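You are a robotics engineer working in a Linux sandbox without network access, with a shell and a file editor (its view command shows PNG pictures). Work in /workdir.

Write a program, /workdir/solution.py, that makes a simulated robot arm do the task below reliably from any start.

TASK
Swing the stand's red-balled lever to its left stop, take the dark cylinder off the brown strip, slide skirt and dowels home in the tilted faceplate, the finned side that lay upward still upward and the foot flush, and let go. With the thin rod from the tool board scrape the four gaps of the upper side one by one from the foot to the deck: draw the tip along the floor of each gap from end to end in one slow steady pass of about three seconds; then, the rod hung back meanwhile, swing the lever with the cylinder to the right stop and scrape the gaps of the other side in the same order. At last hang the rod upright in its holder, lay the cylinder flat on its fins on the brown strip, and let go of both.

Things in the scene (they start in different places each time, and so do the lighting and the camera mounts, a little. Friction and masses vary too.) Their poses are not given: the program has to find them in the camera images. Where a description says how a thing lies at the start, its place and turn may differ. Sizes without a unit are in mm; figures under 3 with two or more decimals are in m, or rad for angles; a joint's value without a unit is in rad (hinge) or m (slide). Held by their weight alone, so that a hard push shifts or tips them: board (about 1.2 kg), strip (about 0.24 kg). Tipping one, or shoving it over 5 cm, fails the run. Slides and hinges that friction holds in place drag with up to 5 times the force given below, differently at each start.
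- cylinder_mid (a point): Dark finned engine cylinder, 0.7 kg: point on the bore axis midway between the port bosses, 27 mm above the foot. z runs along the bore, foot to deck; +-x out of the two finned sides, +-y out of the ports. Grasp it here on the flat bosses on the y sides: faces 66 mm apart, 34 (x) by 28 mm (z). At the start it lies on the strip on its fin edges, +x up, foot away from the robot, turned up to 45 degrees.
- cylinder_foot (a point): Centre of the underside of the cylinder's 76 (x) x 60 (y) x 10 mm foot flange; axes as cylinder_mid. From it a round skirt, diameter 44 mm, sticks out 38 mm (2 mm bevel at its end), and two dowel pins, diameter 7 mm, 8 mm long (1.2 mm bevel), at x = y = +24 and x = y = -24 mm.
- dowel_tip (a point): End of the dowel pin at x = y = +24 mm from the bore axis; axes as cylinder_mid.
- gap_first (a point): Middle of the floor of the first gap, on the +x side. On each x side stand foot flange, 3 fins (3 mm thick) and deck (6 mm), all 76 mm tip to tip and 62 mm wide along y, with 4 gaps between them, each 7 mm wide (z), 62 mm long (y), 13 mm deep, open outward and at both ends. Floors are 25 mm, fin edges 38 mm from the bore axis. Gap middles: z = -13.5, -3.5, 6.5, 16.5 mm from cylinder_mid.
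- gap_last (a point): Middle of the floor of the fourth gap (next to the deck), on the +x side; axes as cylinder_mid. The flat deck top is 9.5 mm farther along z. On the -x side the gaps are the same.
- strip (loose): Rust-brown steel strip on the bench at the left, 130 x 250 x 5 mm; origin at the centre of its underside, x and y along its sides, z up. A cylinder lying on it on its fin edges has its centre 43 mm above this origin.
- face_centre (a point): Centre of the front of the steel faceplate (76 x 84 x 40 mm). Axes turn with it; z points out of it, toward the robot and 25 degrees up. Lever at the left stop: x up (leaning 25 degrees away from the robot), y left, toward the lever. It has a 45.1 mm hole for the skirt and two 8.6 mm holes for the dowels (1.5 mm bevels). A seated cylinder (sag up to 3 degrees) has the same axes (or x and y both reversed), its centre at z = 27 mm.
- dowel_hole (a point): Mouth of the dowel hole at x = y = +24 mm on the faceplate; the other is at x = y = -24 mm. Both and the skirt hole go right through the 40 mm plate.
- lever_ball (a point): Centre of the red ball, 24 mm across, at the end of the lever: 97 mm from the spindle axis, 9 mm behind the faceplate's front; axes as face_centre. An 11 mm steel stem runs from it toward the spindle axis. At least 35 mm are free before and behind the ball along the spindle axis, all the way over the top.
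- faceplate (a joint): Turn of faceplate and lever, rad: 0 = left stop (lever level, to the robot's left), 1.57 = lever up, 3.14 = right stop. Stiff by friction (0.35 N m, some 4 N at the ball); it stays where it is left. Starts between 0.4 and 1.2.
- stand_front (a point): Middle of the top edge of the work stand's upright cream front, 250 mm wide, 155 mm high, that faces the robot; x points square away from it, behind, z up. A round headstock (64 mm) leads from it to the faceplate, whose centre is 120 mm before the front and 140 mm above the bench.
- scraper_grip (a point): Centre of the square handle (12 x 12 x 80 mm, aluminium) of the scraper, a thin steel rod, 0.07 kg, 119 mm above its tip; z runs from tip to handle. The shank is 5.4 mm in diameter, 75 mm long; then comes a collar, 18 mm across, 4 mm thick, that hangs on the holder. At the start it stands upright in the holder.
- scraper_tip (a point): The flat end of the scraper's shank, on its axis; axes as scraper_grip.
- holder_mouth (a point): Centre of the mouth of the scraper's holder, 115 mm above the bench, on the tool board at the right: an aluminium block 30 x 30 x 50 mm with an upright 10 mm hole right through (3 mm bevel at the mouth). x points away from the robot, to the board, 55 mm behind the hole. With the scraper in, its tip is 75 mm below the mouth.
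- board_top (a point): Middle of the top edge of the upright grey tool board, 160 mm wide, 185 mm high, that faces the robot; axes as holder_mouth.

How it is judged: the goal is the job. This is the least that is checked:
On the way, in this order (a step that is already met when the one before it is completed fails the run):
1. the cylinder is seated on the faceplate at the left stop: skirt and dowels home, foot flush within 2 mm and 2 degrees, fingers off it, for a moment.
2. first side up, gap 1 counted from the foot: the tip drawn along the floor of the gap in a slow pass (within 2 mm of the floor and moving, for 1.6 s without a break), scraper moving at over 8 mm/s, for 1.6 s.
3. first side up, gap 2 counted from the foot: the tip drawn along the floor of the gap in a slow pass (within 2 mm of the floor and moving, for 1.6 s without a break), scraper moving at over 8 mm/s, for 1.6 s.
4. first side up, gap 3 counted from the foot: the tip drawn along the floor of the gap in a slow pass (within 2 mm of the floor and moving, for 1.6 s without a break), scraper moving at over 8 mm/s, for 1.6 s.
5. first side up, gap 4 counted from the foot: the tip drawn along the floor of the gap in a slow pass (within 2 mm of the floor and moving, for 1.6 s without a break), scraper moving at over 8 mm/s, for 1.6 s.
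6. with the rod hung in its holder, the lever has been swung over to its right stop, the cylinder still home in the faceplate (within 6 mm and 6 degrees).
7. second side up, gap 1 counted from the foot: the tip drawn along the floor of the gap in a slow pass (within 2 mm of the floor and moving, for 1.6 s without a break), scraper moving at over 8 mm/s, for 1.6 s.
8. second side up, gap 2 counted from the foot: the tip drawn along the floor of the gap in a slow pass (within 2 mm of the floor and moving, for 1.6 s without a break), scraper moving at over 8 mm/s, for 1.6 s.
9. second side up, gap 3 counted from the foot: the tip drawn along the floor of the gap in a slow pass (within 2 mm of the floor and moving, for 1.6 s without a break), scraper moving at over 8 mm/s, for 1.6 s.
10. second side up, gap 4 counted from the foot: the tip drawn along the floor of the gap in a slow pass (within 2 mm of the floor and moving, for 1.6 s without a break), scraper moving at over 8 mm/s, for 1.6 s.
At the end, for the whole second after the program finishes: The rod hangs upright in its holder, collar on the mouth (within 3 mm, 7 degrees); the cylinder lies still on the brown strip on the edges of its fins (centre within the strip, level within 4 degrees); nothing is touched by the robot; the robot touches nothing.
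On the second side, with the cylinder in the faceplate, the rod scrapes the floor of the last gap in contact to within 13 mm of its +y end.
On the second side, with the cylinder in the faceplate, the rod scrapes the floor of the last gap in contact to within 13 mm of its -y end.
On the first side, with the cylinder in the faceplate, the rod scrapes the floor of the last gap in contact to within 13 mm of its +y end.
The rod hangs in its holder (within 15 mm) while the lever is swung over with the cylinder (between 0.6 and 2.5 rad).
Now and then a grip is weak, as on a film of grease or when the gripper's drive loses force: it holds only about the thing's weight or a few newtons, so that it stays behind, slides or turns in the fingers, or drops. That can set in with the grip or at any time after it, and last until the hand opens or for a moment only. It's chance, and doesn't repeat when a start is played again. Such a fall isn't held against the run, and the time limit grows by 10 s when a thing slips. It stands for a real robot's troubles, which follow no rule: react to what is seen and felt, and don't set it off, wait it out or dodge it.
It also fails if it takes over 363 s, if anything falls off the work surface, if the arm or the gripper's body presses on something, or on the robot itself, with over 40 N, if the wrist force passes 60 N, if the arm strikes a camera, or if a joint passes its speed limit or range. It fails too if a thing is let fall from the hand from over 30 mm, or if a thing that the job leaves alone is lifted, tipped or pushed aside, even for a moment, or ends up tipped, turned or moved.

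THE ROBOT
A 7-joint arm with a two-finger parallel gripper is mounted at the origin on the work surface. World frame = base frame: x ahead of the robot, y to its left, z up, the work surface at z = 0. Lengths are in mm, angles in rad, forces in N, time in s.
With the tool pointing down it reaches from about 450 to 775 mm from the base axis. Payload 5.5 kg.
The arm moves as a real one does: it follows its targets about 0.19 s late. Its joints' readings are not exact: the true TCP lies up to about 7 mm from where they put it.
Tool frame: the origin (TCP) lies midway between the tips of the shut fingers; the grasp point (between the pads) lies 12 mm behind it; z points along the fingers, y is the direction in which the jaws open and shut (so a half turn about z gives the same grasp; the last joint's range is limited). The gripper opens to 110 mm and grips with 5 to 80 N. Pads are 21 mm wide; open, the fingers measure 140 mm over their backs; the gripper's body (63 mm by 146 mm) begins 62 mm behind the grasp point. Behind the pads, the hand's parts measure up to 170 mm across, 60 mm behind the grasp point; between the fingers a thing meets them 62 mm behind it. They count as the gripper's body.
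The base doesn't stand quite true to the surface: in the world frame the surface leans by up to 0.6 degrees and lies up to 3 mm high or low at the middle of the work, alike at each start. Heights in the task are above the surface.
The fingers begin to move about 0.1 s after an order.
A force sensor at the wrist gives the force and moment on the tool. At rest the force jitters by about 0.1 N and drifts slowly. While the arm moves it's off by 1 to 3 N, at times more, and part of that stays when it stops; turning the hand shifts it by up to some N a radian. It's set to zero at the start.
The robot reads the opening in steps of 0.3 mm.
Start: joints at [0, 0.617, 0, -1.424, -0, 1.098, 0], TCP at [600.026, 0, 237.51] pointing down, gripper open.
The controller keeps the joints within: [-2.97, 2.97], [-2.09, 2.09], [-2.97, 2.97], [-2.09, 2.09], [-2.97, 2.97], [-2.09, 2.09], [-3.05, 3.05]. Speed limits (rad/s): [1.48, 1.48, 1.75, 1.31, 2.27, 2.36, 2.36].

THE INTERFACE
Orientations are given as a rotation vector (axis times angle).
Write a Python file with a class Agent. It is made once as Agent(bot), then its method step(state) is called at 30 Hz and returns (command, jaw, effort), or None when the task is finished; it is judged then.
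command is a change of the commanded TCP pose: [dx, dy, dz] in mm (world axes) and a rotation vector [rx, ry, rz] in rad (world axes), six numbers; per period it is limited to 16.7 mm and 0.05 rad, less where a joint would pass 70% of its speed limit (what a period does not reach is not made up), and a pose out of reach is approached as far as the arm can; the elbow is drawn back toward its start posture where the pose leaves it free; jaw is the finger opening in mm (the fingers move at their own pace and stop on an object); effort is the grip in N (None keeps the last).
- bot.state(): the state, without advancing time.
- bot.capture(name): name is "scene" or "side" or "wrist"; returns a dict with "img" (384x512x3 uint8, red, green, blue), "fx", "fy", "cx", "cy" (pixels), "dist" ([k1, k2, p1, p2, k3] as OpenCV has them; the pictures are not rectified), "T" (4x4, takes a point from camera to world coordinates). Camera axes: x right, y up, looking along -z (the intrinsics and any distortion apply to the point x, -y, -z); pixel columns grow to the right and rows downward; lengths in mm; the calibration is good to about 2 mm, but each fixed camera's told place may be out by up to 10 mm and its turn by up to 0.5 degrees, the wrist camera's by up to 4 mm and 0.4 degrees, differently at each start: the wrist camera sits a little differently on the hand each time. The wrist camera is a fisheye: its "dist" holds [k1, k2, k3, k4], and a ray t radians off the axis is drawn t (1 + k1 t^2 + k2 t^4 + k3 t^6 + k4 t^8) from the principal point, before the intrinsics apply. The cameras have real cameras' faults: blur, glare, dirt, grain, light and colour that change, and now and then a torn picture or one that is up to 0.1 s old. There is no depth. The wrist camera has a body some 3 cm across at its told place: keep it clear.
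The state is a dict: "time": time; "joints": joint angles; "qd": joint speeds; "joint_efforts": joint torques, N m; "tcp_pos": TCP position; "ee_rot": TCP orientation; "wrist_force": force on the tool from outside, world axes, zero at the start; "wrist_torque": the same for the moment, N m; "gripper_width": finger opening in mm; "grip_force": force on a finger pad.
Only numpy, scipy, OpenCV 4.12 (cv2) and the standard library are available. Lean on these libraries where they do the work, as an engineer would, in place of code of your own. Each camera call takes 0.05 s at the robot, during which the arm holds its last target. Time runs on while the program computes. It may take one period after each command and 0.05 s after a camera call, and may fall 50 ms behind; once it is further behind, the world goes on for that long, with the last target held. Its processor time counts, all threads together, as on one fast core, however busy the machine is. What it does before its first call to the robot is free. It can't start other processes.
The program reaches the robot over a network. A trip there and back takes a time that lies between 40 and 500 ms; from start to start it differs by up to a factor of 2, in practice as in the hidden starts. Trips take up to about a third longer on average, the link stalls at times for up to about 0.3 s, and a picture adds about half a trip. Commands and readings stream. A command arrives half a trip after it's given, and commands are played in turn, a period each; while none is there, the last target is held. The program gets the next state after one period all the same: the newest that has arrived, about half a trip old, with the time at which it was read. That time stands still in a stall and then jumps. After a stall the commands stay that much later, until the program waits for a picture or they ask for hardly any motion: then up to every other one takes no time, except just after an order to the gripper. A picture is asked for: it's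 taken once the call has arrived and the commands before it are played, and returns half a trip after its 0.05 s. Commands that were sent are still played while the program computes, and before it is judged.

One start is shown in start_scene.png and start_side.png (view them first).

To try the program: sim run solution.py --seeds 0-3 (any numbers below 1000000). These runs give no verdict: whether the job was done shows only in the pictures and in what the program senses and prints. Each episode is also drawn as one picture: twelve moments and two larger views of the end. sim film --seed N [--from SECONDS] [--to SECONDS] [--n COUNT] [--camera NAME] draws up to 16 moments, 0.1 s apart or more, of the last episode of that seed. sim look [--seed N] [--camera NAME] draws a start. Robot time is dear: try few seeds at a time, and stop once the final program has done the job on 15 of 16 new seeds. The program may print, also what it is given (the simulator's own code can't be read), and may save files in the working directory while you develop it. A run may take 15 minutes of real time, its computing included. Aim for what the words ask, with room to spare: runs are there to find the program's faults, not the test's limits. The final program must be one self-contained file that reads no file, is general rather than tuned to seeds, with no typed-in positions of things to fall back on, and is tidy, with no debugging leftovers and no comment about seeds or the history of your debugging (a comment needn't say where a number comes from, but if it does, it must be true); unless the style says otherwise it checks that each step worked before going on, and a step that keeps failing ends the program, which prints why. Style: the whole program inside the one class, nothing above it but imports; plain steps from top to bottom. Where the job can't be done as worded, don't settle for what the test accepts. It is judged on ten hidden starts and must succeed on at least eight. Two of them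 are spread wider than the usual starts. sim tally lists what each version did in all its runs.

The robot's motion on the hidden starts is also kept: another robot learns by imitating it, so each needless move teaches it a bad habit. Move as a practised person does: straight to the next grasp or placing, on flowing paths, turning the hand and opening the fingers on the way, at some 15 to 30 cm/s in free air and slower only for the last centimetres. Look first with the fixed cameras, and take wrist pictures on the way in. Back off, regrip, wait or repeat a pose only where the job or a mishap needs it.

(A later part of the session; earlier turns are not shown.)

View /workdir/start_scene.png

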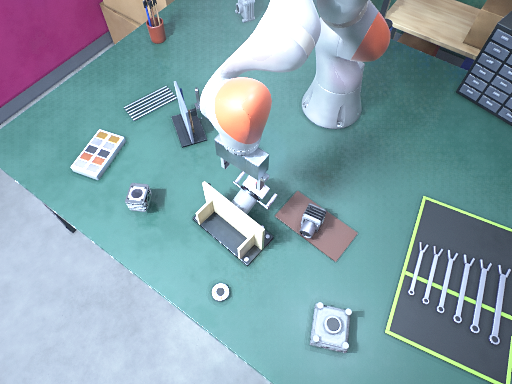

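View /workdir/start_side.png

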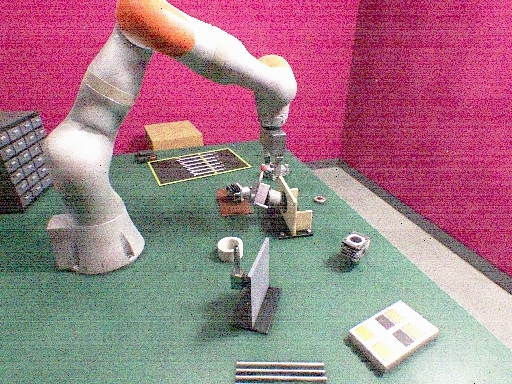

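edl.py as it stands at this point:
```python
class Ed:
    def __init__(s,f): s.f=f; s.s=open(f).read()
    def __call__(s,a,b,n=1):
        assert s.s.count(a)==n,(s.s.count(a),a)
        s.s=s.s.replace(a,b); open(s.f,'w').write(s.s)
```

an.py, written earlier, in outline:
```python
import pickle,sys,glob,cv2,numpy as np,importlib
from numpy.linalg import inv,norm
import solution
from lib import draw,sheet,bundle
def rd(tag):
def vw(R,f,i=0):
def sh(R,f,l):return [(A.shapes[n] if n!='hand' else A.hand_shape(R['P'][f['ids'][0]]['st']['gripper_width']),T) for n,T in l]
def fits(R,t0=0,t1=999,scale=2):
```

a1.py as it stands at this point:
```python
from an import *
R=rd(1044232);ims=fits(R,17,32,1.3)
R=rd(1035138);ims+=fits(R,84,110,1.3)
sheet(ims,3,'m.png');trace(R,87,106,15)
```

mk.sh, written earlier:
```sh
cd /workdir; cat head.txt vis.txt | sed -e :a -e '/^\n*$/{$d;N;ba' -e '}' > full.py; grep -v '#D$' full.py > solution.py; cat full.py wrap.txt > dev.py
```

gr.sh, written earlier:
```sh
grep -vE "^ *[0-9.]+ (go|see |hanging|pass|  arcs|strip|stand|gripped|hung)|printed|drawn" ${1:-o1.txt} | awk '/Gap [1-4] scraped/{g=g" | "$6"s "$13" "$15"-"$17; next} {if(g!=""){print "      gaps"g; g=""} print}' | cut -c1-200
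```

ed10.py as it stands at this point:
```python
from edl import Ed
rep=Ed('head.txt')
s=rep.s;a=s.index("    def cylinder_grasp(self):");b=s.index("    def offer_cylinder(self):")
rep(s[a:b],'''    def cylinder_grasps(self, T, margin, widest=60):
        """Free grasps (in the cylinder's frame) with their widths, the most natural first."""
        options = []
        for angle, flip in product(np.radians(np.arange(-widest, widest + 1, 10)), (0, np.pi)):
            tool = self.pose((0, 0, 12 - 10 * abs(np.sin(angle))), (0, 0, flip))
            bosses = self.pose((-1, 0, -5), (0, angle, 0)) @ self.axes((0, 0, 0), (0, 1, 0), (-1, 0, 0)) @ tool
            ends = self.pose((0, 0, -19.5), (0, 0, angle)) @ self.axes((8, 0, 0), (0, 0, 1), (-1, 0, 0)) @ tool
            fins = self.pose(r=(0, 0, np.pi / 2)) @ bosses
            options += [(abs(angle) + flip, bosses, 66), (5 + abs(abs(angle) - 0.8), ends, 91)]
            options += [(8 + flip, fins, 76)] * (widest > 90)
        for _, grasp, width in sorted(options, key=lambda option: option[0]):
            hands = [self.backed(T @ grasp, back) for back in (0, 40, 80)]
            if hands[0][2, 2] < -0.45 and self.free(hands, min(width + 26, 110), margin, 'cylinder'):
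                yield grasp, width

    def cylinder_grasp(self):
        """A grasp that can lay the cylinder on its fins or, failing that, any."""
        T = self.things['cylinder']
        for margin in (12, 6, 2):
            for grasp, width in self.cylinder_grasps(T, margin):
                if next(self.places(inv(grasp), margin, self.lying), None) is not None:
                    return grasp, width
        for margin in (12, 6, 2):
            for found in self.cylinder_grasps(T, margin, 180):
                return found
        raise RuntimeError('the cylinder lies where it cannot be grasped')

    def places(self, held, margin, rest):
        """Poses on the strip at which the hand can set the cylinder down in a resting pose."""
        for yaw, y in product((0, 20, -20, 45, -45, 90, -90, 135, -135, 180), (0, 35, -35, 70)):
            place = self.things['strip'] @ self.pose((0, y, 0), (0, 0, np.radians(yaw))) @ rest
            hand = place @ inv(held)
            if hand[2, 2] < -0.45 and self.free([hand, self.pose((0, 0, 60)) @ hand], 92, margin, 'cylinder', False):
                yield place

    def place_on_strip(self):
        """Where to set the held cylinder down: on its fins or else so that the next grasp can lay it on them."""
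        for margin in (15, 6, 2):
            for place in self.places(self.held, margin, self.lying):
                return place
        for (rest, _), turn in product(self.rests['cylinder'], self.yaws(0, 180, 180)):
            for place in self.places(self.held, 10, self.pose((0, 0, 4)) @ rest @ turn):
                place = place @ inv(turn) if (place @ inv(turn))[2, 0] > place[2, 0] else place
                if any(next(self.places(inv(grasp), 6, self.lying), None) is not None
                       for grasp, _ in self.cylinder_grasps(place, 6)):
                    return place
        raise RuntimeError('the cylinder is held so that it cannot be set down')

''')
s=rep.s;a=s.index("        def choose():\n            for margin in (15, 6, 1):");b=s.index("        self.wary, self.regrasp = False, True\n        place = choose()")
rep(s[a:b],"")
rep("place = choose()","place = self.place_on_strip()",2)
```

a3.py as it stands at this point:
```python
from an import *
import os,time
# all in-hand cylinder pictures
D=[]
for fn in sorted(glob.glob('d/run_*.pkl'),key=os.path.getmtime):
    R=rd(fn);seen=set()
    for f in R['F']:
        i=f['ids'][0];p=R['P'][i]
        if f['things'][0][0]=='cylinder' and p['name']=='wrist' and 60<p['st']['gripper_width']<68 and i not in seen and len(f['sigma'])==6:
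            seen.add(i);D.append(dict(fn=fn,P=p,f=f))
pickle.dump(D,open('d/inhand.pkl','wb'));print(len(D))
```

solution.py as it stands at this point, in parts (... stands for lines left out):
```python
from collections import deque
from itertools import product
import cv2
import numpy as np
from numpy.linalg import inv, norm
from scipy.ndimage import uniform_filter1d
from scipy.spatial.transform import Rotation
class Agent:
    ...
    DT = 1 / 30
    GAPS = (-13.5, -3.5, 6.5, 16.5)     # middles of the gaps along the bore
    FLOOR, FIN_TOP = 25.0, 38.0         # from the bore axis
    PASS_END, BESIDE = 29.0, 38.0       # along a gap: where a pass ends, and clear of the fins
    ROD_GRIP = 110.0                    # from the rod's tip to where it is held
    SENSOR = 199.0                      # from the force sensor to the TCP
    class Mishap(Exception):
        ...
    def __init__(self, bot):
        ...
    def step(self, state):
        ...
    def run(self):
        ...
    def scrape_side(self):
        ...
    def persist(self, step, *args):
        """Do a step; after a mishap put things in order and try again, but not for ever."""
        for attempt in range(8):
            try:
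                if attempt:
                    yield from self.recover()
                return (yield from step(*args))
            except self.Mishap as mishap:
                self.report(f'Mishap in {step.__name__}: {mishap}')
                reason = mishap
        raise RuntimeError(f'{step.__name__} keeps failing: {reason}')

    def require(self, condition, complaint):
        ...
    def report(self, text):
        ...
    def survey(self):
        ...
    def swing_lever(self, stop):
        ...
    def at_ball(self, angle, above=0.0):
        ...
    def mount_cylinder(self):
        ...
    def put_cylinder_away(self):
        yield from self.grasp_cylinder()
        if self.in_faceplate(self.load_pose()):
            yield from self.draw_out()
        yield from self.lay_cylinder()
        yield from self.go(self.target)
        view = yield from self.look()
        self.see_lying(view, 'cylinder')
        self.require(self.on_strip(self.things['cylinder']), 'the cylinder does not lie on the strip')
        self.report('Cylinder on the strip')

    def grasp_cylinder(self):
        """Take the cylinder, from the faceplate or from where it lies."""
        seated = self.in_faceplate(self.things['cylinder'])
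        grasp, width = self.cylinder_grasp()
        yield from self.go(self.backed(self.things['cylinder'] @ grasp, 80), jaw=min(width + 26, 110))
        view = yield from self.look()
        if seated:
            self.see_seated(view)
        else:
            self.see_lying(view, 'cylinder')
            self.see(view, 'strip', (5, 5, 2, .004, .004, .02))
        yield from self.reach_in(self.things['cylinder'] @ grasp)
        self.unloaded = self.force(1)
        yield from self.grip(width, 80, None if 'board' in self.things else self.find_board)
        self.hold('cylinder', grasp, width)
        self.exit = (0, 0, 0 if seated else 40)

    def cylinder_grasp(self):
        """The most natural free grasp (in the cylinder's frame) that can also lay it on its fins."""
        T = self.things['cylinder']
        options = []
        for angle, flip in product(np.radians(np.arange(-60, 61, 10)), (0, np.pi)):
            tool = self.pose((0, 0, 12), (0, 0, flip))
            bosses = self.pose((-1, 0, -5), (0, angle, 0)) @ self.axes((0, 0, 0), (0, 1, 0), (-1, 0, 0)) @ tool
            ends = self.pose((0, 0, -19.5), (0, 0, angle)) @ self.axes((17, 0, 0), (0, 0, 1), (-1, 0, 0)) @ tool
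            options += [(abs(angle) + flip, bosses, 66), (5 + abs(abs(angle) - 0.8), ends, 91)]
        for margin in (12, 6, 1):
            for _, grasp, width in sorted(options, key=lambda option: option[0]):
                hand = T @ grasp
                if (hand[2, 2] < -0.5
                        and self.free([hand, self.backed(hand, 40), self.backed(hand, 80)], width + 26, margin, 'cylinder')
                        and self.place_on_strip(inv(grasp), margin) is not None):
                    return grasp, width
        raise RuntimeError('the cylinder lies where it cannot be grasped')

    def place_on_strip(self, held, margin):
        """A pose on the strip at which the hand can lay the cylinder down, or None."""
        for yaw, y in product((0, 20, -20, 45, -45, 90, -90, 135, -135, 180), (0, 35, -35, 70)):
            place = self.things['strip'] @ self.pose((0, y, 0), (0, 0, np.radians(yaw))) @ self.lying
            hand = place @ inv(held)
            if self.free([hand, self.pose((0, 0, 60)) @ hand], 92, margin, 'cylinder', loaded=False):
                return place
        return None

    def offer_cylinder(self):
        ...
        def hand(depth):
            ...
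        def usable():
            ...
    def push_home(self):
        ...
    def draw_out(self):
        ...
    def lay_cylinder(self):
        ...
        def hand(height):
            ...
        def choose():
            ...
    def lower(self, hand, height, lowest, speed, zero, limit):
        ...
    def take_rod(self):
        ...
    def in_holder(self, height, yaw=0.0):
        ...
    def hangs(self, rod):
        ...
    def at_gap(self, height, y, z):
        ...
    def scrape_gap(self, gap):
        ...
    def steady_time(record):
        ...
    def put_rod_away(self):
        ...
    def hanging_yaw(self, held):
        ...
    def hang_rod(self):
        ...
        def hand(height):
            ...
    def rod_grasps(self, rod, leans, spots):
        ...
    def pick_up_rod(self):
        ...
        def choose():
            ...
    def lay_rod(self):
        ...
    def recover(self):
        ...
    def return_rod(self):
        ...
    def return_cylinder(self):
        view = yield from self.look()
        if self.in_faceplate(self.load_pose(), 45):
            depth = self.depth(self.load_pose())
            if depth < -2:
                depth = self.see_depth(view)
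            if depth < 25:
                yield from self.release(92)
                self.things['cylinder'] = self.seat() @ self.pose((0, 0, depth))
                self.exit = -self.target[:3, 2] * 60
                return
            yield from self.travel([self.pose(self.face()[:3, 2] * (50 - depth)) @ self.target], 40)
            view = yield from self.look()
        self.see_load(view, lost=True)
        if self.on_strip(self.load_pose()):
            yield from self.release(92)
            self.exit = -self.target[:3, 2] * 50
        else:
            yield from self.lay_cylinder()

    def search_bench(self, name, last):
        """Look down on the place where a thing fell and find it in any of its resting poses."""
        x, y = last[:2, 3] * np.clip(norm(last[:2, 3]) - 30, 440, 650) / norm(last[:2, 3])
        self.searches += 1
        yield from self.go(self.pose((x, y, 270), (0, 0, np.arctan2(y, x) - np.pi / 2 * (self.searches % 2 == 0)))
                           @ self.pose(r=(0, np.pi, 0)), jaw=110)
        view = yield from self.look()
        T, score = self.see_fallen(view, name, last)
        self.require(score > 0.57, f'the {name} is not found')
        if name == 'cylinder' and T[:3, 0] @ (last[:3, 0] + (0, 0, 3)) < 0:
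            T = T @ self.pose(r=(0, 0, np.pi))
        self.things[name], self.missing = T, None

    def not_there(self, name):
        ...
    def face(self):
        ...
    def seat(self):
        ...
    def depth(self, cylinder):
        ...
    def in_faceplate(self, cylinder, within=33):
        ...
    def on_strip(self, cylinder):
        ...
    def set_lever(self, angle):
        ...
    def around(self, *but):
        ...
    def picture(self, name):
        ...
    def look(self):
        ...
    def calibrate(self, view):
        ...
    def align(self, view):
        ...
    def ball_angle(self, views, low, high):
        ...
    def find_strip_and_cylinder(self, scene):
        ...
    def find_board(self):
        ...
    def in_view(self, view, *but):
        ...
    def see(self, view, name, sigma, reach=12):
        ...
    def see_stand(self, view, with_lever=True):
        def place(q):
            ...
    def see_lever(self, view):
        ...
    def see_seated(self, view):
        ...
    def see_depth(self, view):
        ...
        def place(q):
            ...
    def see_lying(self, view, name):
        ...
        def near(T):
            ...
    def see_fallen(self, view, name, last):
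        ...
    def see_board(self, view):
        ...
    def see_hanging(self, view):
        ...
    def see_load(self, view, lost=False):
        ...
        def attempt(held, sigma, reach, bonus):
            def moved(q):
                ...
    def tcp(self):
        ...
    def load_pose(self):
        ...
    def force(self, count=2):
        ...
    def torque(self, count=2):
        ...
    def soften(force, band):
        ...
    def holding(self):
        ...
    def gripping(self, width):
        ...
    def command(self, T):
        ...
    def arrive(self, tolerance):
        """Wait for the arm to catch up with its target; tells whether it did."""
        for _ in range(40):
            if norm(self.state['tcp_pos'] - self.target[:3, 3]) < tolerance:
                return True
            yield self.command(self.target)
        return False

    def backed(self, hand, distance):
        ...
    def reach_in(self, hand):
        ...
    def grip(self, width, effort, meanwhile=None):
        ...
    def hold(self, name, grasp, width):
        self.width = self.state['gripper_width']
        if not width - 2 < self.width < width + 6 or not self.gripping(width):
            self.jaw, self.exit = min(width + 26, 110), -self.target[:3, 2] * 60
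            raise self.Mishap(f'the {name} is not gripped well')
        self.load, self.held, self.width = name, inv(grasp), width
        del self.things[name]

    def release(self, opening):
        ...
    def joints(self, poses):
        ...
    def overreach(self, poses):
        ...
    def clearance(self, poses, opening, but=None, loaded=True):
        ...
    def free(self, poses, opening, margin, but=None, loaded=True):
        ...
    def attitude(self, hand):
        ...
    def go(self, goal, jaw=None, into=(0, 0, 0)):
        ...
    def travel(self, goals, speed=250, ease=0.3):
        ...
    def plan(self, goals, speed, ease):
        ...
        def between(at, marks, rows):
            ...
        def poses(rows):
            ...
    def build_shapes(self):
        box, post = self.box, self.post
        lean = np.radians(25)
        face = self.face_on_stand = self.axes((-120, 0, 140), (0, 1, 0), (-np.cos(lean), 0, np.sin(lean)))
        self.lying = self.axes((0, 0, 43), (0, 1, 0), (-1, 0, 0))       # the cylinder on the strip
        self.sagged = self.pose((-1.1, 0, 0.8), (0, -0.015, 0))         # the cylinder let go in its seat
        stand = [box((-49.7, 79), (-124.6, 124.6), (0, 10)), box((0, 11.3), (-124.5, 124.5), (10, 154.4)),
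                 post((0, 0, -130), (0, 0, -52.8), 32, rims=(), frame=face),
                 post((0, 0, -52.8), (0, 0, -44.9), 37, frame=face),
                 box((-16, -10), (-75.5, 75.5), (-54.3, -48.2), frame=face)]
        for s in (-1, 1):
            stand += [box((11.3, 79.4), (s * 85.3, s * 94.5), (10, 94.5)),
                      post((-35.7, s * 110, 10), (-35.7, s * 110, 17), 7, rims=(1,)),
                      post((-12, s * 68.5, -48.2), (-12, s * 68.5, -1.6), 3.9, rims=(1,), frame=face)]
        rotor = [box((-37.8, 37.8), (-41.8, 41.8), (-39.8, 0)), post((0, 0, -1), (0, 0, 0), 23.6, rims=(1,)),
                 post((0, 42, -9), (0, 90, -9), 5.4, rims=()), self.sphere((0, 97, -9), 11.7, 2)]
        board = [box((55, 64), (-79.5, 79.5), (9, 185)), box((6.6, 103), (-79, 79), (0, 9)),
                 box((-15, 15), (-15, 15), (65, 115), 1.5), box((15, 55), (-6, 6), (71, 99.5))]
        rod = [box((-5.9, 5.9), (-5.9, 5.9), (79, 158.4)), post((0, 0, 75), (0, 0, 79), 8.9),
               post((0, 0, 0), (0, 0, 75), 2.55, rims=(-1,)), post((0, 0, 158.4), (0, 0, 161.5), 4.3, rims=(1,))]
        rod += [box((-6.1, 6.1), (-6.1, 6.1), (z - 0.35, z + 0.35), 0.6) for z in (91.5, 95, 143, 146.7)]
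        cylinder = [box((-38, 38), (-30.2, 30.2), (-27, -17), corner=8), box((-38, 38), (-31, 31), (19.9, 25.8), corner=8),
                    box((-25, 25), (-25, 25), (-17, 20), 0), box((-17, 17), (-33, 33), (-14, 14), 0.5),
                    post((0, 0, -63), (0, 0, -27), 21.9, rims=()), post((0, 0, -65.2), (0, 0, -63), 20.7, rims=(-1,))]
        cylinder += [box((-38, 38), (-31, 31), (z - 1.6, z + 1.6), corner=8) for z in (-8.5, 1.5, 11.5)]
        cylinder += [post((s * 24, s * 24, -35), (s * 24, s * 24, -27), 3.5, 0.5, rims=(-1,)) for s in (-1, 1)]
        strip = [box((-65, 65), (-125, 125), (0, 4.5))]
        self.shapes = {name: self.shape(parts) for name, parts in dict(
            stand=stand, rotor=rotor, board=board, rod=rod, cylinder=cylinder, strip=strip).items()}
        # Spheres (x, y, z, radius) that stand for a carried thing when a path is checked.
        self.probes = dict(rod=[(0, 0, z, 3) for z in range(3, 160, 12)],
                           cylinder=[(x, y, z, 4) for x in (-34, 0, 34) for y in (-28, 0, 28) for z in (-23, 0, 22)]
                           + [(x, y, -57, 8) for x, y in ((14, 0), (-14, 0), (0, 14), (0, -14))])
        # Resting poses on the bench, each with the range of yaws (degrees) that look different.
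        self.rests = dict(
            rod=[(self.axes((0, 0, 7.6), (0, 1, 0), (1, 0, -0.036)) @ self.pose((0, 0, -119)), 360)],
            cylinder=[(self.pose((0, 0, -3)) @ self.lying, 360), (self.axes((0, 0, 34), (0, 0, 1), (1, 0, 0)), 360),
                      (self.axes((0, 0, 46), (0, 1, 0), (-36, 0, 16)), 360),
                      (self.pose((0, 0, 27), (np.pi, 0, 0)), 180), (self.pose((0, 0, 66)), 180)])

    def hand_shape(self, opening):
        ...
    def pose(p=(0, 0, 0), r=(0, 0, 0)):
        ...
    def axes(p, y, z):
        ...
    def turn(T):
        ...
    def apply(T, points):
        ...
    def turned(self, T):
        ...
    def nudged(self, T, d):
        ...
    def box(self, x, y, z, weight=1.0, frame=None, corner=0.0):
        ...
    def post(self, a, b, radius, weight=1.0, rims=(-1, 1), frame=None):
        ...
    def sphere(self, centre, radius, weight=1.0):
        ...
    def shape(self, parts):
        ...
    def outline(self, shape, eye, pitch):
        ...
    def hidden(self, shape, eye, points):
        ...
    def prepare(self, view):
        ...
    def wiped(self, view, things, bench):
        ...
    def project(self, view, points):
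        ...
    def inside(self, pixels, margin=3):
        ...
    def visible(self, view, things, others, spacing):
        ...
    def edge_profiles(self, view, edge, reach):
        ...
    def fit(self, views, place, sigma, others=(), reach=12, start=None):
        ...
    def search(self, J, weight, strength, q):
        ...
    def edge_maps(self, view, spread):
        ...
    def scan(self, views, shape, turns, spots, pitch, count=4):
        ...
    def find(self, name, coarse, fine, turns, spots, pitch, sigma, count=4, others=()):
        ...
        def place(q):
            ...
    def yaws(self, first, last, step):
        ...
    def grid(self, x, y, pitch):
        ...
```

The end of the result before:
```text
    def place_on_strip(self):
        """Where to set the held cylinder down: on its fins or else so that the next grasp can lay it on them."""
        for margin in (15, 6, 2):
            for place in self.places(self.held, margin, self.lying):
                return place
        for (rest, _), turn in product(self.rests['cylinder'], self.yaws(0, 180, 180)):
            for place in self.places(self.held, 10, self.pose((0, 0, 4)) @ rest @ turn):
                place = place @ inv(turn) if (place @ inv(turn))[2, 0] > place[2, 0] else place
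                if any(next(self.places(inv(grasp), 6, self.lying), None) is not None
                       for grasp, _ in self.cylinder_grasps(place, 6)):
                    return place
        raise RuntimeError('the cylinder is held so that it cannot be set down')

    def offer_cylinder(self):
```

```bash
cd /workdir && cat > ed11.py <<'EOF'
from edl import Ed
rep=Ed('head.txt')
s=rep.s;a=s.index("    def cylinder_grasp(self):");b=s.index("    def places(self")
rep(s[a:b],'''    def laying_grasp(self, cylinder, margins):
        """A grasp that can lay the cylinder on its fins: the pose that it refers to, grasp, width; or None."""
        for turn, margin in product(self.yaws(0, 180, 180), margins):
            for grasp, width in self.cylinder_grasps(cylinder @ turn, margin):
                if next(self.places(inv(grasp), margin, self.lying), None) is not None:
                    return cylinder @ turn, grasp, width
        return None

    def cylinder_grasp(self):
        """A grasp that can lay the cylinder on its fins or, failing that, any."""
        found = self.laying_grasp(self.things['cylinder'], (12, 6, 2))
        if found:
            self.things['cylinder'] = found[0]
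            return found[1:]
        for margin in (12, 6, 2):
            for found in self.cylinder_grasps(self.things['cylinder'], margin, 180):
                return found
        raise RuntimeError('the cylinder lies where it cannot be grasped')

''')
s=rep.s;a=s.index("                place = place @ inv(turn) if");b=s.index("                    return place\n        raise RuntimeError('the cylinder is held")
rep(s[a:b],"                if self.laying_grasp(place, (8,)):\n")
rep("""        self.require(self.on_strip(self.things['cylinder']), 'the cylinder does not lie on the strip')
""","""        self.require(self.on_strip(self.things['cylinder']), 'the cylinder does not lie flat on the strip')
""")
EOF
python3 ed11.py; sh mk.sh; cat > a11.py <<'EOF'
from an import *
import time
A.say=lambda *a:None
R=rd('d/drop/run_1044232.pkl')
fs=[f for f in R['F'] if len(f['sigma'])==6 and f['sigma'][5]==.08 and f['sigma'][0]==5]
th={}
for f in R['F']:
    if f['t']<=fs[0]['t']: th.update({n:T for n,T in f['others'] if n!='hand'})
th.pop('cylinder',None);A.load=None;A.mount=inv(fs[0]['hand'])@fs[0]['Ts'][0];A.angle=0
A.things=dict(th);print(A.face()[:3,3])
def plan(T):
    A.things=dict(th,cylinder=T);out=[]
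    for k in range(4):
        try:
            g,w=A.cylinder_grasp();T=A.things.pop('cylinder');out.append((w,round(np.degrees(np.arccos(-(T@g)[2,2])))))
            A.held=inv(g)
            if A.held[0,2]>.9 and norm(A.held[:3,3]-(5,0,-13))<12 and A.held[2,0]<0: return out,'ok'
            A.things['cylinder']=A.place_on_strip()
        except RuntimeError as e: return out,str(e)[13:35]
    return out,'loop'
T=max(fs[-12:],key=lambda f:f['score'])['things'][0][1];t=time.process_time();print(plan(T),time.process_time()-t)
rng=np.random.default_rng(1);f=A.face()
for i,(rest,_) in enumerate(A.rests['cylinder']):
    for k in range(7):
        p=f[:3,3]*(1,1,0)+(rng.uniform(-110,-10),rng.uniform(-40,120),0);yaw=rng.normal()*(.3 if k<4 else 2)
        t=time.process_time();print(i,(p-f[:3,3])[:2].round(),round(yaw,1),*plan(A.pose(p,(0,0,yaw))@rest),round(time.process_time()-t,1))
EOF
python3 a11.py
```

```text
[565.97  73.1  141.14]
([(66, 10), (66, 60), (66, 0)], 'ok') 0.16033902899999997
0 [-59. 112.] 0.1 [(66, 10), (66, 0)] ok 0.0
0 [-15.  10.] 0.1 [] lies where it cannot b 0.1
0 [-27.  25.] 0.1 [(91, 60), (66, 0)] ok 0.0
0 [-107.   81.] 0.2 [(66, 0)] ok 0.0
0 [-77.  86.] -1.0 [(66, 20)] ok 0.0
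0 [-65. -19.] -0.6 [(91, 60), (66, 0)] ok 0.0
0 [-90.   2.] 0.0 [(91, 60), (66, 0)] ok 0.0
1 [-82.  38.] 0.3 [(91, 40), (66, 0)] ok 0.0
1 [-14.  76.] -0.1 [(91, 50), (66, 0)] ok 0.0
1 [-82. -14.] 0.1 [(91, 60), (66, 0)] ok 0.0
1 [-98.  60.] -0.1 [(91, 40), (66, 0)] ok 0.0
1 [-49. 107.] 1.3 [(91, 20), (91, 40), (66, 0)] ok 0.0
1 [-57.  33.] 0.3 [(91, 40), (66, 0)] ok 0.0
1 [-46.  96.] -1.4 [(76, 30), (91, 40), (66, 0)] ok 0.1
2 [-84.  94.] -0.0 [(66, 6), (66, 0)] ok 0.0
2 [-59.  80.] -0.2 [(66, 16), (66, 0)] ok 0.0
2 [-28.  69.] 0.1 [(91, 54), (66, 0)] ok 0.0
2 [-91.  88.] -0.2 [(66, 6), (66, 0)] ok 0.0
2 [-102.   97.] 1.8 [(66, 24)] ok 0.0
2 [-22.  36.] -0.6 [(66, 36), (66, 0)] ok 0.0
2 [-109.   63.] -2.0 [(66, 14)] ok 0.0
3 [-26.   5.] -0.1 [] lies where it cannot b 0.1
3 [-46.  89.] -0.5 [(66, 40), (66, 0)] ok 0.0
3 [-95.  37.] -0.1 [(66, 10), (66, 60), (66, 0)] ok 0.0
3 [-68.  54.] 0.1 [(66, 10), (66, 60), (66, 0)] ok 0.0
3 [-43. 107.] -3.0 [(76, 60), (91, 40), (66, 0)] ok 0.0
3 [-21.  66.] 1.6 [(66, 60), (66, 0)] ok 0.0
3 [-33.  -6.] -2.4 [(76, 60), (91, 40), (66, 0)] ok 0.1
4 [-104.   92.] -0.2 [(66, 30), (66, 0)] ok 0.0
4 [-72.  11.] 0.1 [(66, 10), (66, 24)] ok 0.1
4 [-92.  23.] -0.0 [(66, 0), (66, 50), (66, 0)] ok 0.0
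4 [-84.  27.] -0.7 [(66, 0), (66, 50), (66, 0)] ok 0.1
4 [-47.  21.] -2.9 [(66, 10), (66, 24)] ok 0.1
4 [-45.  29.] 1.7 [(76, 10), (66, 50), (66, 0)] ok 0.1
4 [-47.  90.] 2.4 [(66, 60), (66, 0)] ok 0.0
```

```bash
cd /workdir && cat > ed12.py <<'EOF'
from edl import Ed
rep=Ed('head.txt')
rep("for attempt in range(8):","for attempt in range(12):")
rep("self.exit = (0, 0, 0 if seated else 40)","self.exit = (0, 0, 0) if seated else (0, 0, 15) - self.target[:3, 2] * 25")
rep("        if self.on_strip(self.load_pose()):","        if self.on_strip(self.load_pose()) and not self.gripping(self.width):")
rep("np.clip(norm(last[:2, 3]) - 30, 440, 650)","np.clip(norm(last[:2, 3]) - 70, 420, 650)")
s=open('hook.txt').read()
s=s.replace("1046244: ('rod', 1, 12.0)","1046244: ('cylinder', 1, 1.0)").replace("-1, 1.75)","-1, 1.9)").replace("('rod', 2, 9.0)","('rod', 1, 21.0)").replace("in (1046244,)","in ()")
open('hook.txt','w').write(s)
EOF
python3 ed12.py; sh mk.sh; cat dev.py hook.txt > devh.py; sim run devh.py --seeds 8-11 > o1.txt 2>&1; sh gr.sh
```

```text
seed 8: ran (126.39 s, 1.81 s of it while the program computed)
  peaks (forces smoothed over 0.04 s; joint_speed as a share of its limit): {'wrist_N': 28.69, 'joint_speed': 0.53}
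    tag 1076772
      9.0 s  Lever at the left stop
      11.0 lying [-4.874 -0.268  1.43 ] 0.86
      24.0 seated [ 0.79  -0.545 -5.01 ] [ 0.005  0.039 -0.   ] [ 4.238  0.053 10.81 ] 0.0
     24.1 s  Mishap in mount_cylinder: the foot does not bear on the faceplate
      24.3 depth -4.292 [[ 0.677  0.25   0.23   0.073  0.354  0.323  0.051  0.028 -0.029 -0.052 -0.081]
     [-0.33   2.939  7.784 11.747 16.313 19.839 24.599 27.457 32.437 36.318 39.937]]
      26.0 seated depth 0.46 1.013
      29.4 seated [-2.586 -0.053 -5.04 ] [ 0.    -0.014 -0.001] [-0.264 -0.205  0.841] 0.0
     29.5 s  Mishap in mount_cylinder: the foot does not bear on the faceplate
      29.7 depth -4.648 [[ 0.602  0.081  0.347  0.655  0.205  0.178  0.087  0.001 -0.014 -0.07  -0.103]
      31.3 seated depth 0.547 0.98
      33.5 seated [-1.154  0.005 -0.943] [-0.002 -0.01   0.   ] [12.464  0.734 13.584] 0.0
     33.8 s  Cylinder seated, pushed with 14 N
      41.4 seated depth 0.165 0.872
      gaps | 2.9s 24.5 1.8-5.1 | 2.9s 23.9 1.8-4.3 | 2.9s 23.6 2.0-4.8 | 2.9s 23.0 2.3-5.0
     68.0 s  Rod hung in its holder
     78.9 s  Lever at the right stop
      85.3 seated depth 0.013 0.876
      gaps | 2.9s 22.4 2.4-5.7 | 2.9s 21.7 1.5-5.3 | 2.9s 21.6 1.7-5.5 | 2.9s 21.0 2.3-5.5
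    113.9 s  Rod hung in its holder
     116.6 seated depth 1.591 0.983
     123.4 laid 0.667 [-0.033 -1.516  8.364]
     125.0 lying [-0.122 -0.314 -1.146] 0.838
    125.0 s  Cylinder on the strip
    125.0 s  Done
seed 9: ran (99.5 s, 30.76 s of it while the program computed)
  peaks (forces smoothed over 0.04 s; joint_speed as a share of its limit): {'wrist_N': 45.72, 'joint_speed': 0.58}
    tag 1046244
      7.4 s  Lever at the left stop
       9.6 lying [-6.384 -1.113  2.482] 0.842
     12.7 s  Mishap in mount_cylinder: the grip on the cylinder is weak
     12.8 s  Mishap in mount_cylinder: the cylinder has left the hand
      14.9 searched [[  0.589   0.013  -0.808 406.281]
      19.9 lying [ 6.558  6.699 -1.631] 0.351
     19.9 s  Mishap in mount_cylinder: the cylinder is not where it was thought to be
      23.6 searched [[  0.798  -0.601  -0.034 407.073]
      30.4 lying [-33.493 -35.679   0.312] 0.375
     30.4 s  Mishap in mount_cylinder: the cylinder is not where it was thought to be
      32.8 searched [[  0.862  -0.507   0.002 425.621]
      38.7 lying [ 8.778 -7.612  0.316] 0.71
     40.4 s  Mishap in mount_cylinder: the cylinder is not gripped well
      41.7 lying [6.393 2.798 0.031] 0.573
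     43.5 s  Mishap in mount_cylinder: the cylinder is not gripped well
      46.1 lying [-14.761  -3.873   0.556] 0.377
     46.1 s  Mishap in mount_cylinder: the cylinder is not where it was thought to be
      48.9 searched [[  0.81    0.001  -0.587 449.827]
      57.0 lying [-3.734  5.56   0.054] 0.374
     57.0 s  Mishap in mount_cylinder: the cylinder is not where it was thought to be
      59.6 searched [[  0.824  -0.     -0.567 452.779]
      65.5 lying [-3.258 -5.986  0.639] 0.353
     65.5 s  Mishap in mount_cylinder: the cylinder is not where it was thought to be
      69.4 searched [[  0.82    0.007  -0.572 452.68 ]
      77.4 lying [-3.755 -3.717  0.428] 0.356
     77.4 s  Mishap in mount_cylinder: the cylinder is not where it was thought to be
      80.2 searched [[  0.823  -0.001  -0.567 452.789]
      86.0 lying [ 0.095 -5.838 -0.889] 0.343
     86.0 s  Mishap in mount_cylinder: the cylinder is not where it was thought to be
      90.1 searched [[  0.82    0.008  -0.573 452.61 ]
      98.1 lying [-2.975 -3.855  0.262] 0.35
     98.1 s  Mishap in mount_cylinder: the cylinder is not where it was thought to be
     98.1 s  Stopped: mount_cylinder keeps failing: the cylinder is not where it was thought to be
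seed 10: ran (24.71 s, 3.89 s of it while the program computed)
  peaks (forces smoothed over 0.04 s; joint_speed as a share of its limit): {'wrist_N': 24.99, 'joint_speed': 0.58}
    tag 1044232
      8.2 s  Lever at the left stop
      10.8 lying [-2.373 -3.115  1.091] 0.896
     16.7 s  Mishap in mount_cylinder: the cylinder has left the hand
      18.5 seated depth 0.8 0.206
     18.5 s  Mishap in mount_cylinder: the cylinder is not where it was thought to be
      20.4 searched [[  1.      0.021  -0.017 505.178]
     20.4 s  Stopped: the cylinder lies where it cannot be grasped
seed 11: ran (130.13 s, 1.56 s of it while the program computed)
  peaks (forces smoothed over 0.04 s; joint_speed as a share of its limit): {'wrist_N': 28.44, 'joint_speed': 0.54}
    tag 1035138
      7.8 s  Lever at the left stop
      10.6 lying [-1.825  3.692  0.7  ] 0.812
      21.0 seated [ 0.25  -0.194 -0.974] [ 0.003  0.008 -0.   ] [13.189 -0.617 13.765] 0.0
     21.3 s  Cylinder seated, pushed with 14 N
      28.7 seated depth 0.563 0.821
      gaps | 2.9s 25.7 2.0-5.5 | 2.8s 25.2 1.9-4.8 | 2.9s 24.9 2.1-5.2
     47.3 s  Mishap in scrape_gap: the grip on the rod is weak
     53.6 s  Rod hung in its holder
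      59.6 seated depth 1.795 0.81
      gaps | 2.9s 25.1 1.8-4.6
     71.3 s  Rod hung in its holder
     82.6 s  Lever at the right stop
      89.6 seated depth 0.251 0.908
      gaps | 2.9s 25.5 2.1-5.2 | 2.9s 25.1 1.9-4.7 | 2.9s 24.7 1.9-4.6 | 2.9s 24.2 2.2-5.2
    117.4 s  Rod hung in its holder
     120.1 seated depth 1.598 0.954
     126.9 laid 0.833 [ 0.146 -1.393  6.141]
     128.7 lying [ 0.006 -0.349 -1.281] 0.86
    128.7 s  Cylinder on the strip
    128.7 s  Done
4 run
```

```bash
cd /workdir && cp d/run_1044232.pkl d/drop/b10.pkl; cp d/run_1046244.pkl d/drop/b9.pkl; grep -A3 searched o1.txt | grep -E "0\.      0\.      0" | tr '\n' ' '; cat > a1.py <<'EOF'
from an import *
R=rd(1044232);ims=fits(R,19,32,1.3)
R=rd(1046244);ims+=fits(R,13,58,1.3)
sheet(ims[:12],3,'m.png')
EOF
python3 a1.py
```

View /workdir/m.png

```text
     [  0.      0.      0.      1.   ]] 0.675      [  0.      0.      0.      1.   ]] 0.696      [  0.      0.      0.      1.   ]] 0.677      [  0.      0.      0.      1.   ]] 0.634      [  0.      0.      0.      1.   ]] 0.788      [  0.      0.      0.      1.   ]] 0.588      [  0.      0.      0.      1.   ]] 0.794      [  0.      0.      0.      1.   ]] 0.593      [  0.      0.      0.      1.   ]] 0.743
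```

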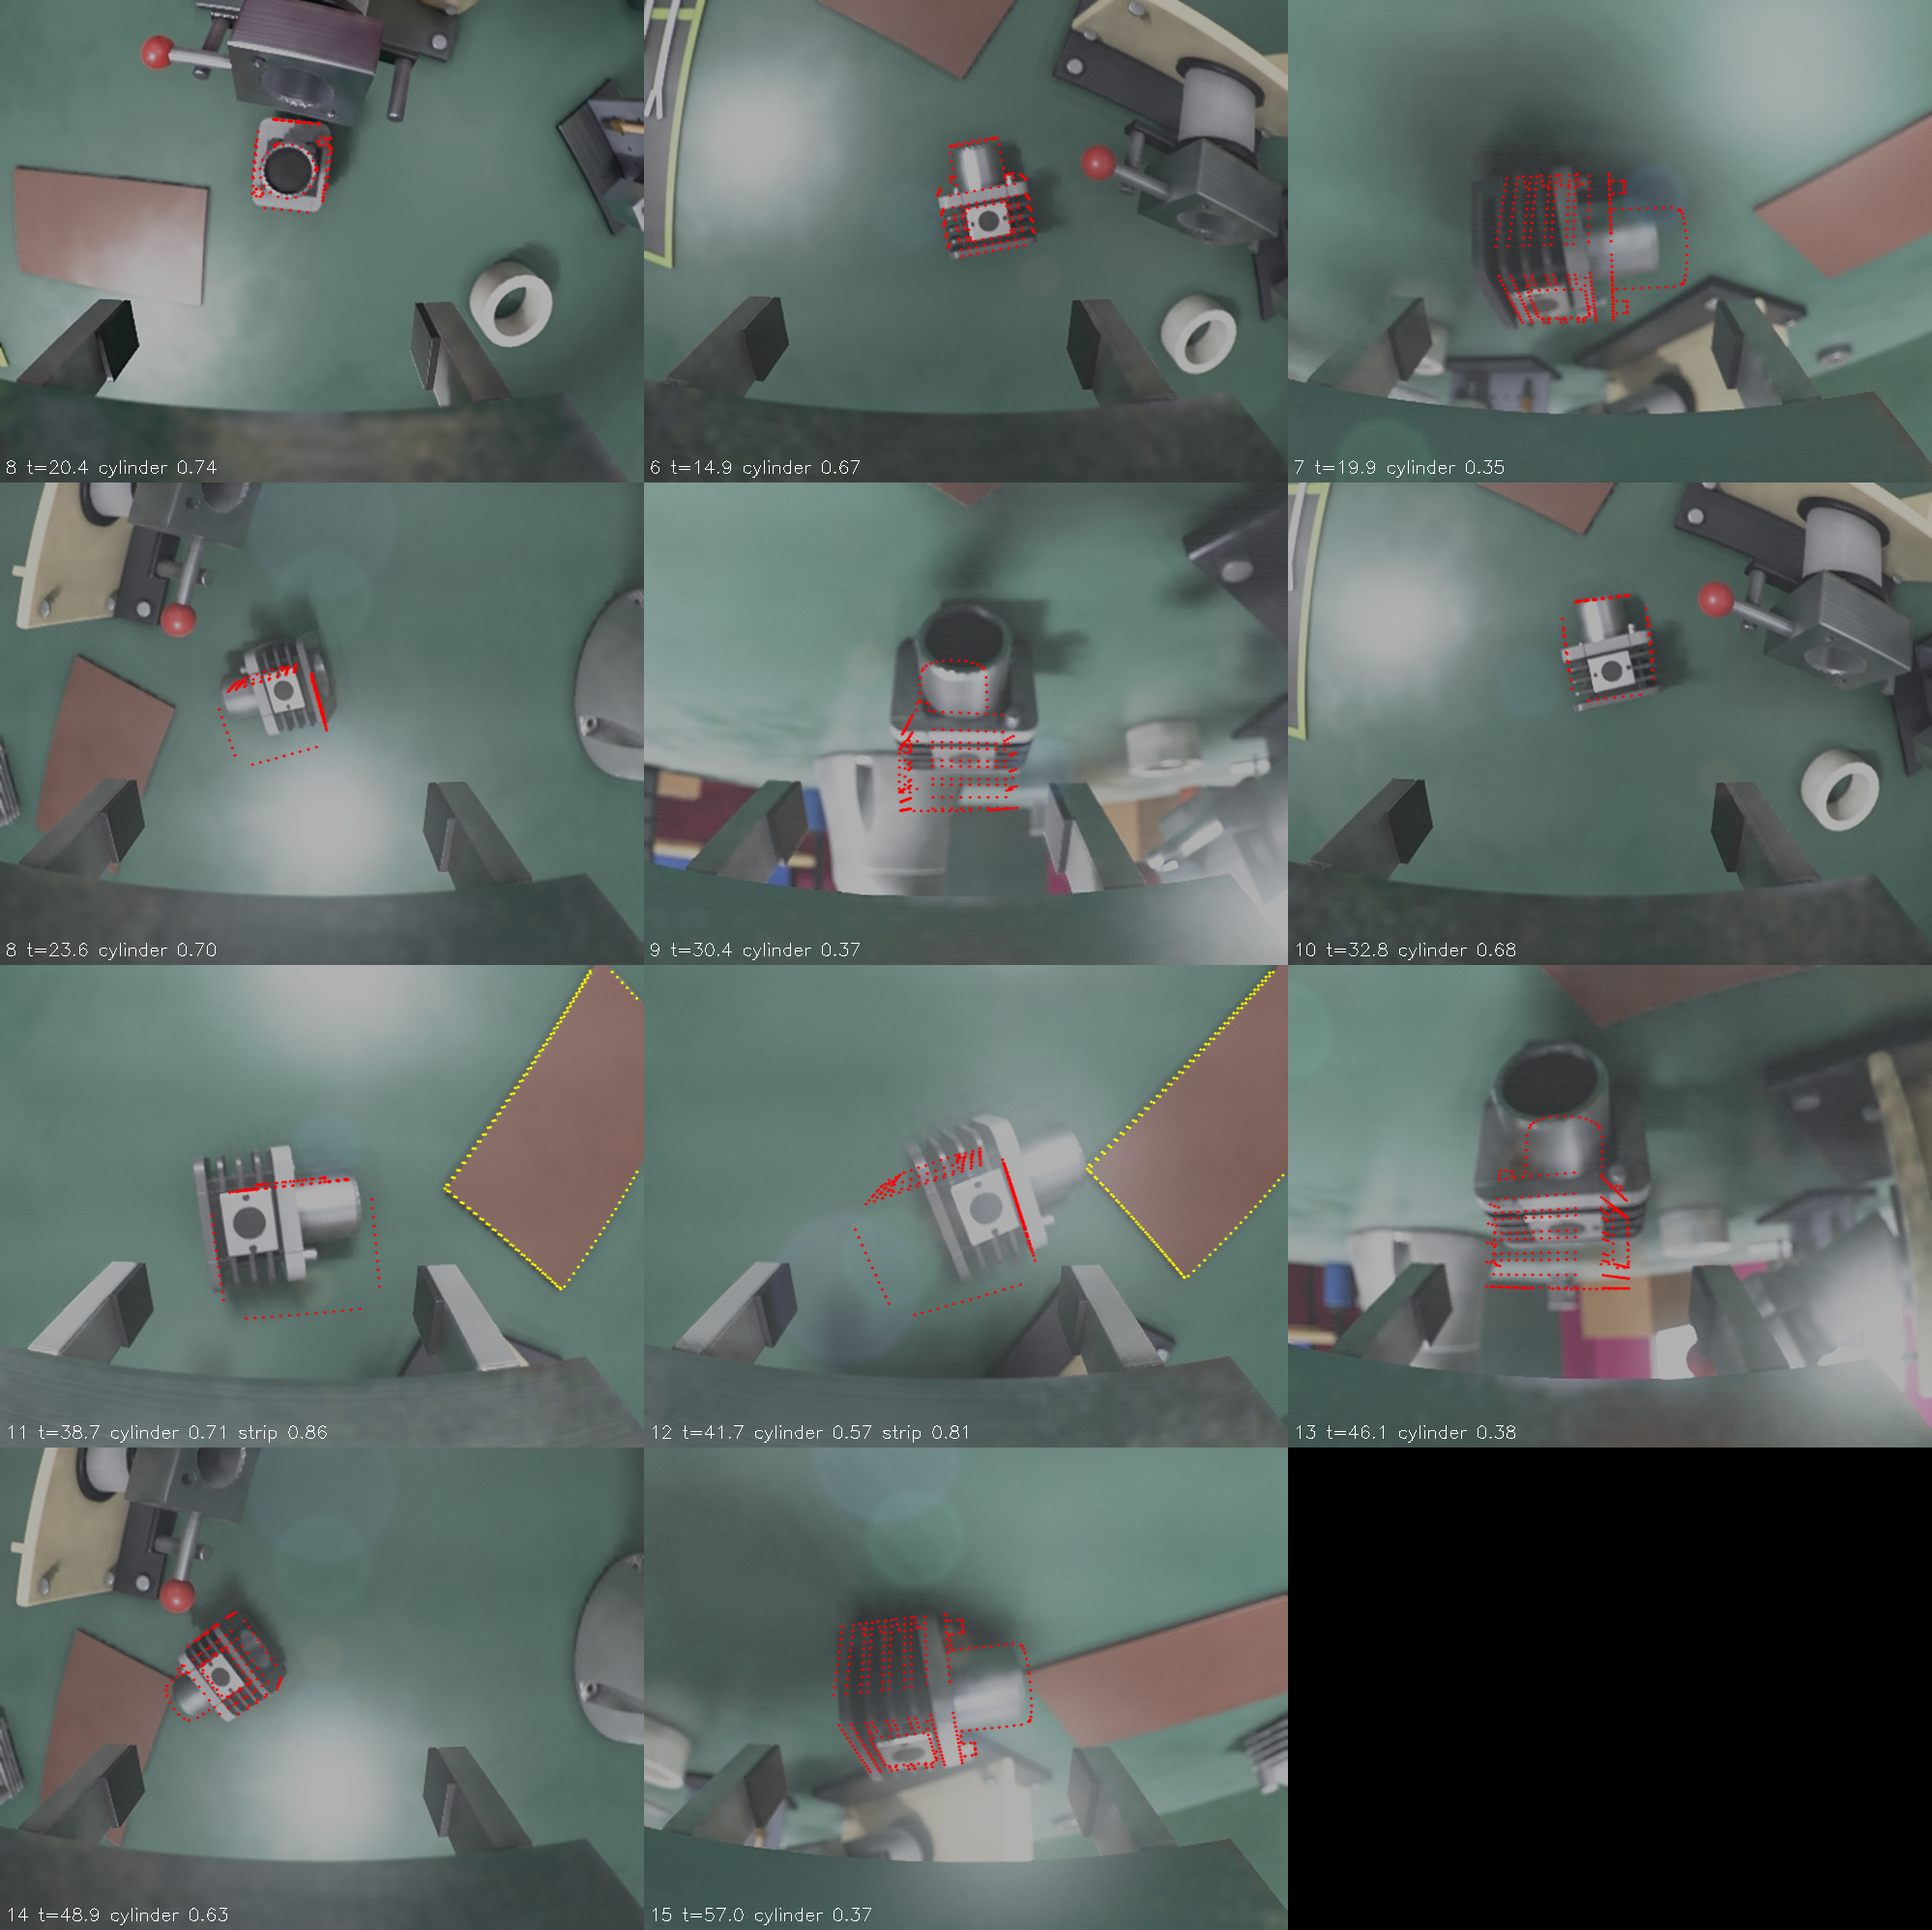

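```bash
cd /workdir && cat > ed13.py <<'EOF'
from edl import Ed
rep=Ed('head.txt')
rep("""            if norm(self.state['tcp_pos'] - self.target[:3, 3]) < tolerance:
""","""            miss = inv(self.target) @ self.tcp()
            if max(norm(miss[:3, 3]), 120 * norm(self.turn(miss))) < tolerance:
""")
rep("(self.pose((0, 0, 27), (np.pi, 0, 0)), 180), (self.pose((0, 0, 66)), 180)])","(self.pose((0, 0, 27), (np.pi, 0, 0)), 180)])")
rep("""        for _, grasp, width in sorted(options, key=lambda option: option[0]):
""","""        for turn, lean in product(self.yaws(0, 345, 15), (0, -0.3, 0.3, -0.6, 0.6) if widest > 90 else ()):
            options.append((10, turn @ self.pose((0, 0, -50), (0, lean, 0)) @ self.pose((0, 0, 9)), 44))
        for _, grasp, width in sorted(options, key=lambda option: option[0]):
""")
rep("""            self.jaw, self.exit = min(width + 26, 110), -self.target[:3, 2] * 60
""","""            self.jaw, self.exit = min(width + 26, 110), -self.target[:3, 2] * 60
            if self.width < width - 2 and self.things[name][2, 3] < 60 and not self.hangs(self.things[name]):
                self.not_there(name)
""")
EOF
python3 ed13.py; sh mk.sh; sed -i "s#d/drop/run_1044232.pkl#d/drop/b10.pkl#" a11.py; python3 a11.py | cut -c1-90 | awk 'NR<3 || !/ ok /'; cat > a12.py <<'EOF'
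from an import *
import os
for fn in sorted(glob.glob('d/run_*.pkl'),key=os.path.getmtime)[-6:]:
    R=rd(fn);o=[]
    for p in R['P']:
        if p['name']=='wrist' and p['k']>5:
            s,T,_,_=R['L'][p['k']-1];m=inv(T)@A.pose(s['tcp_pos'],s['ee_rot']);o.append(120*norm(A.turn(m)))
    print(fn,np.round(o,1))
EOF
python3 a12.py
```

```text
[565.95  73.13 141.11]
([(44, 1), (66, 60), (66, 0)], 'ok') 0.16063117700000007
0 [-15.  10.] 0.1 [] lies where it cannot b 0.1
d/run_1043720.pkl [1.5 0.7 0.6 1.4 0.1 0.  0.  0.  0.  0.1 0.2 0.3 0.  0.  0.  0.  0.  0.  0.  0.1 2.  0.2 0. ]
d/run_1034342.pkl [1.8 1.3 0.2 0.1 0.  0.2 3.2 0.2 1.1 0.3 0.1 1.1 1.1 0.1 0.  0.  0.  0.  0.1 0.2 0.5 0.1 0.  0.  0.  0.  0.1 1.  0.1 0. ]
d/run_1044232.pkl [2.5 1.5 0.3 0.  0.7]
d/run_1046244.pkl [2.4 0.7 2.  2.  2.9 2.1 1.7 2.4 1.1 4.8 1.9 2.  4.7 1.5 8.8 3.5 1.9 1.4 8.1 3.5]
d/run_1035138.pkl [4.6 2.1 0.4 0.9 0.1 0.  0.  0.  0.  0.1 0.8 0.1 0.  0.1 0.1 0.3 0.1 0.  0.  0.  0.  0.1 0.9 0.2 0. ]
d/run_1076772.pkl [2.2 1.1 0.5 0.1 1.6 0.  0.3 1.1 0.2 0.  0.  0.  0.  0.1 0.2 0.4 0.1 0.  0.  0.  0.  0.1 1.1 0.2 0. ]
```

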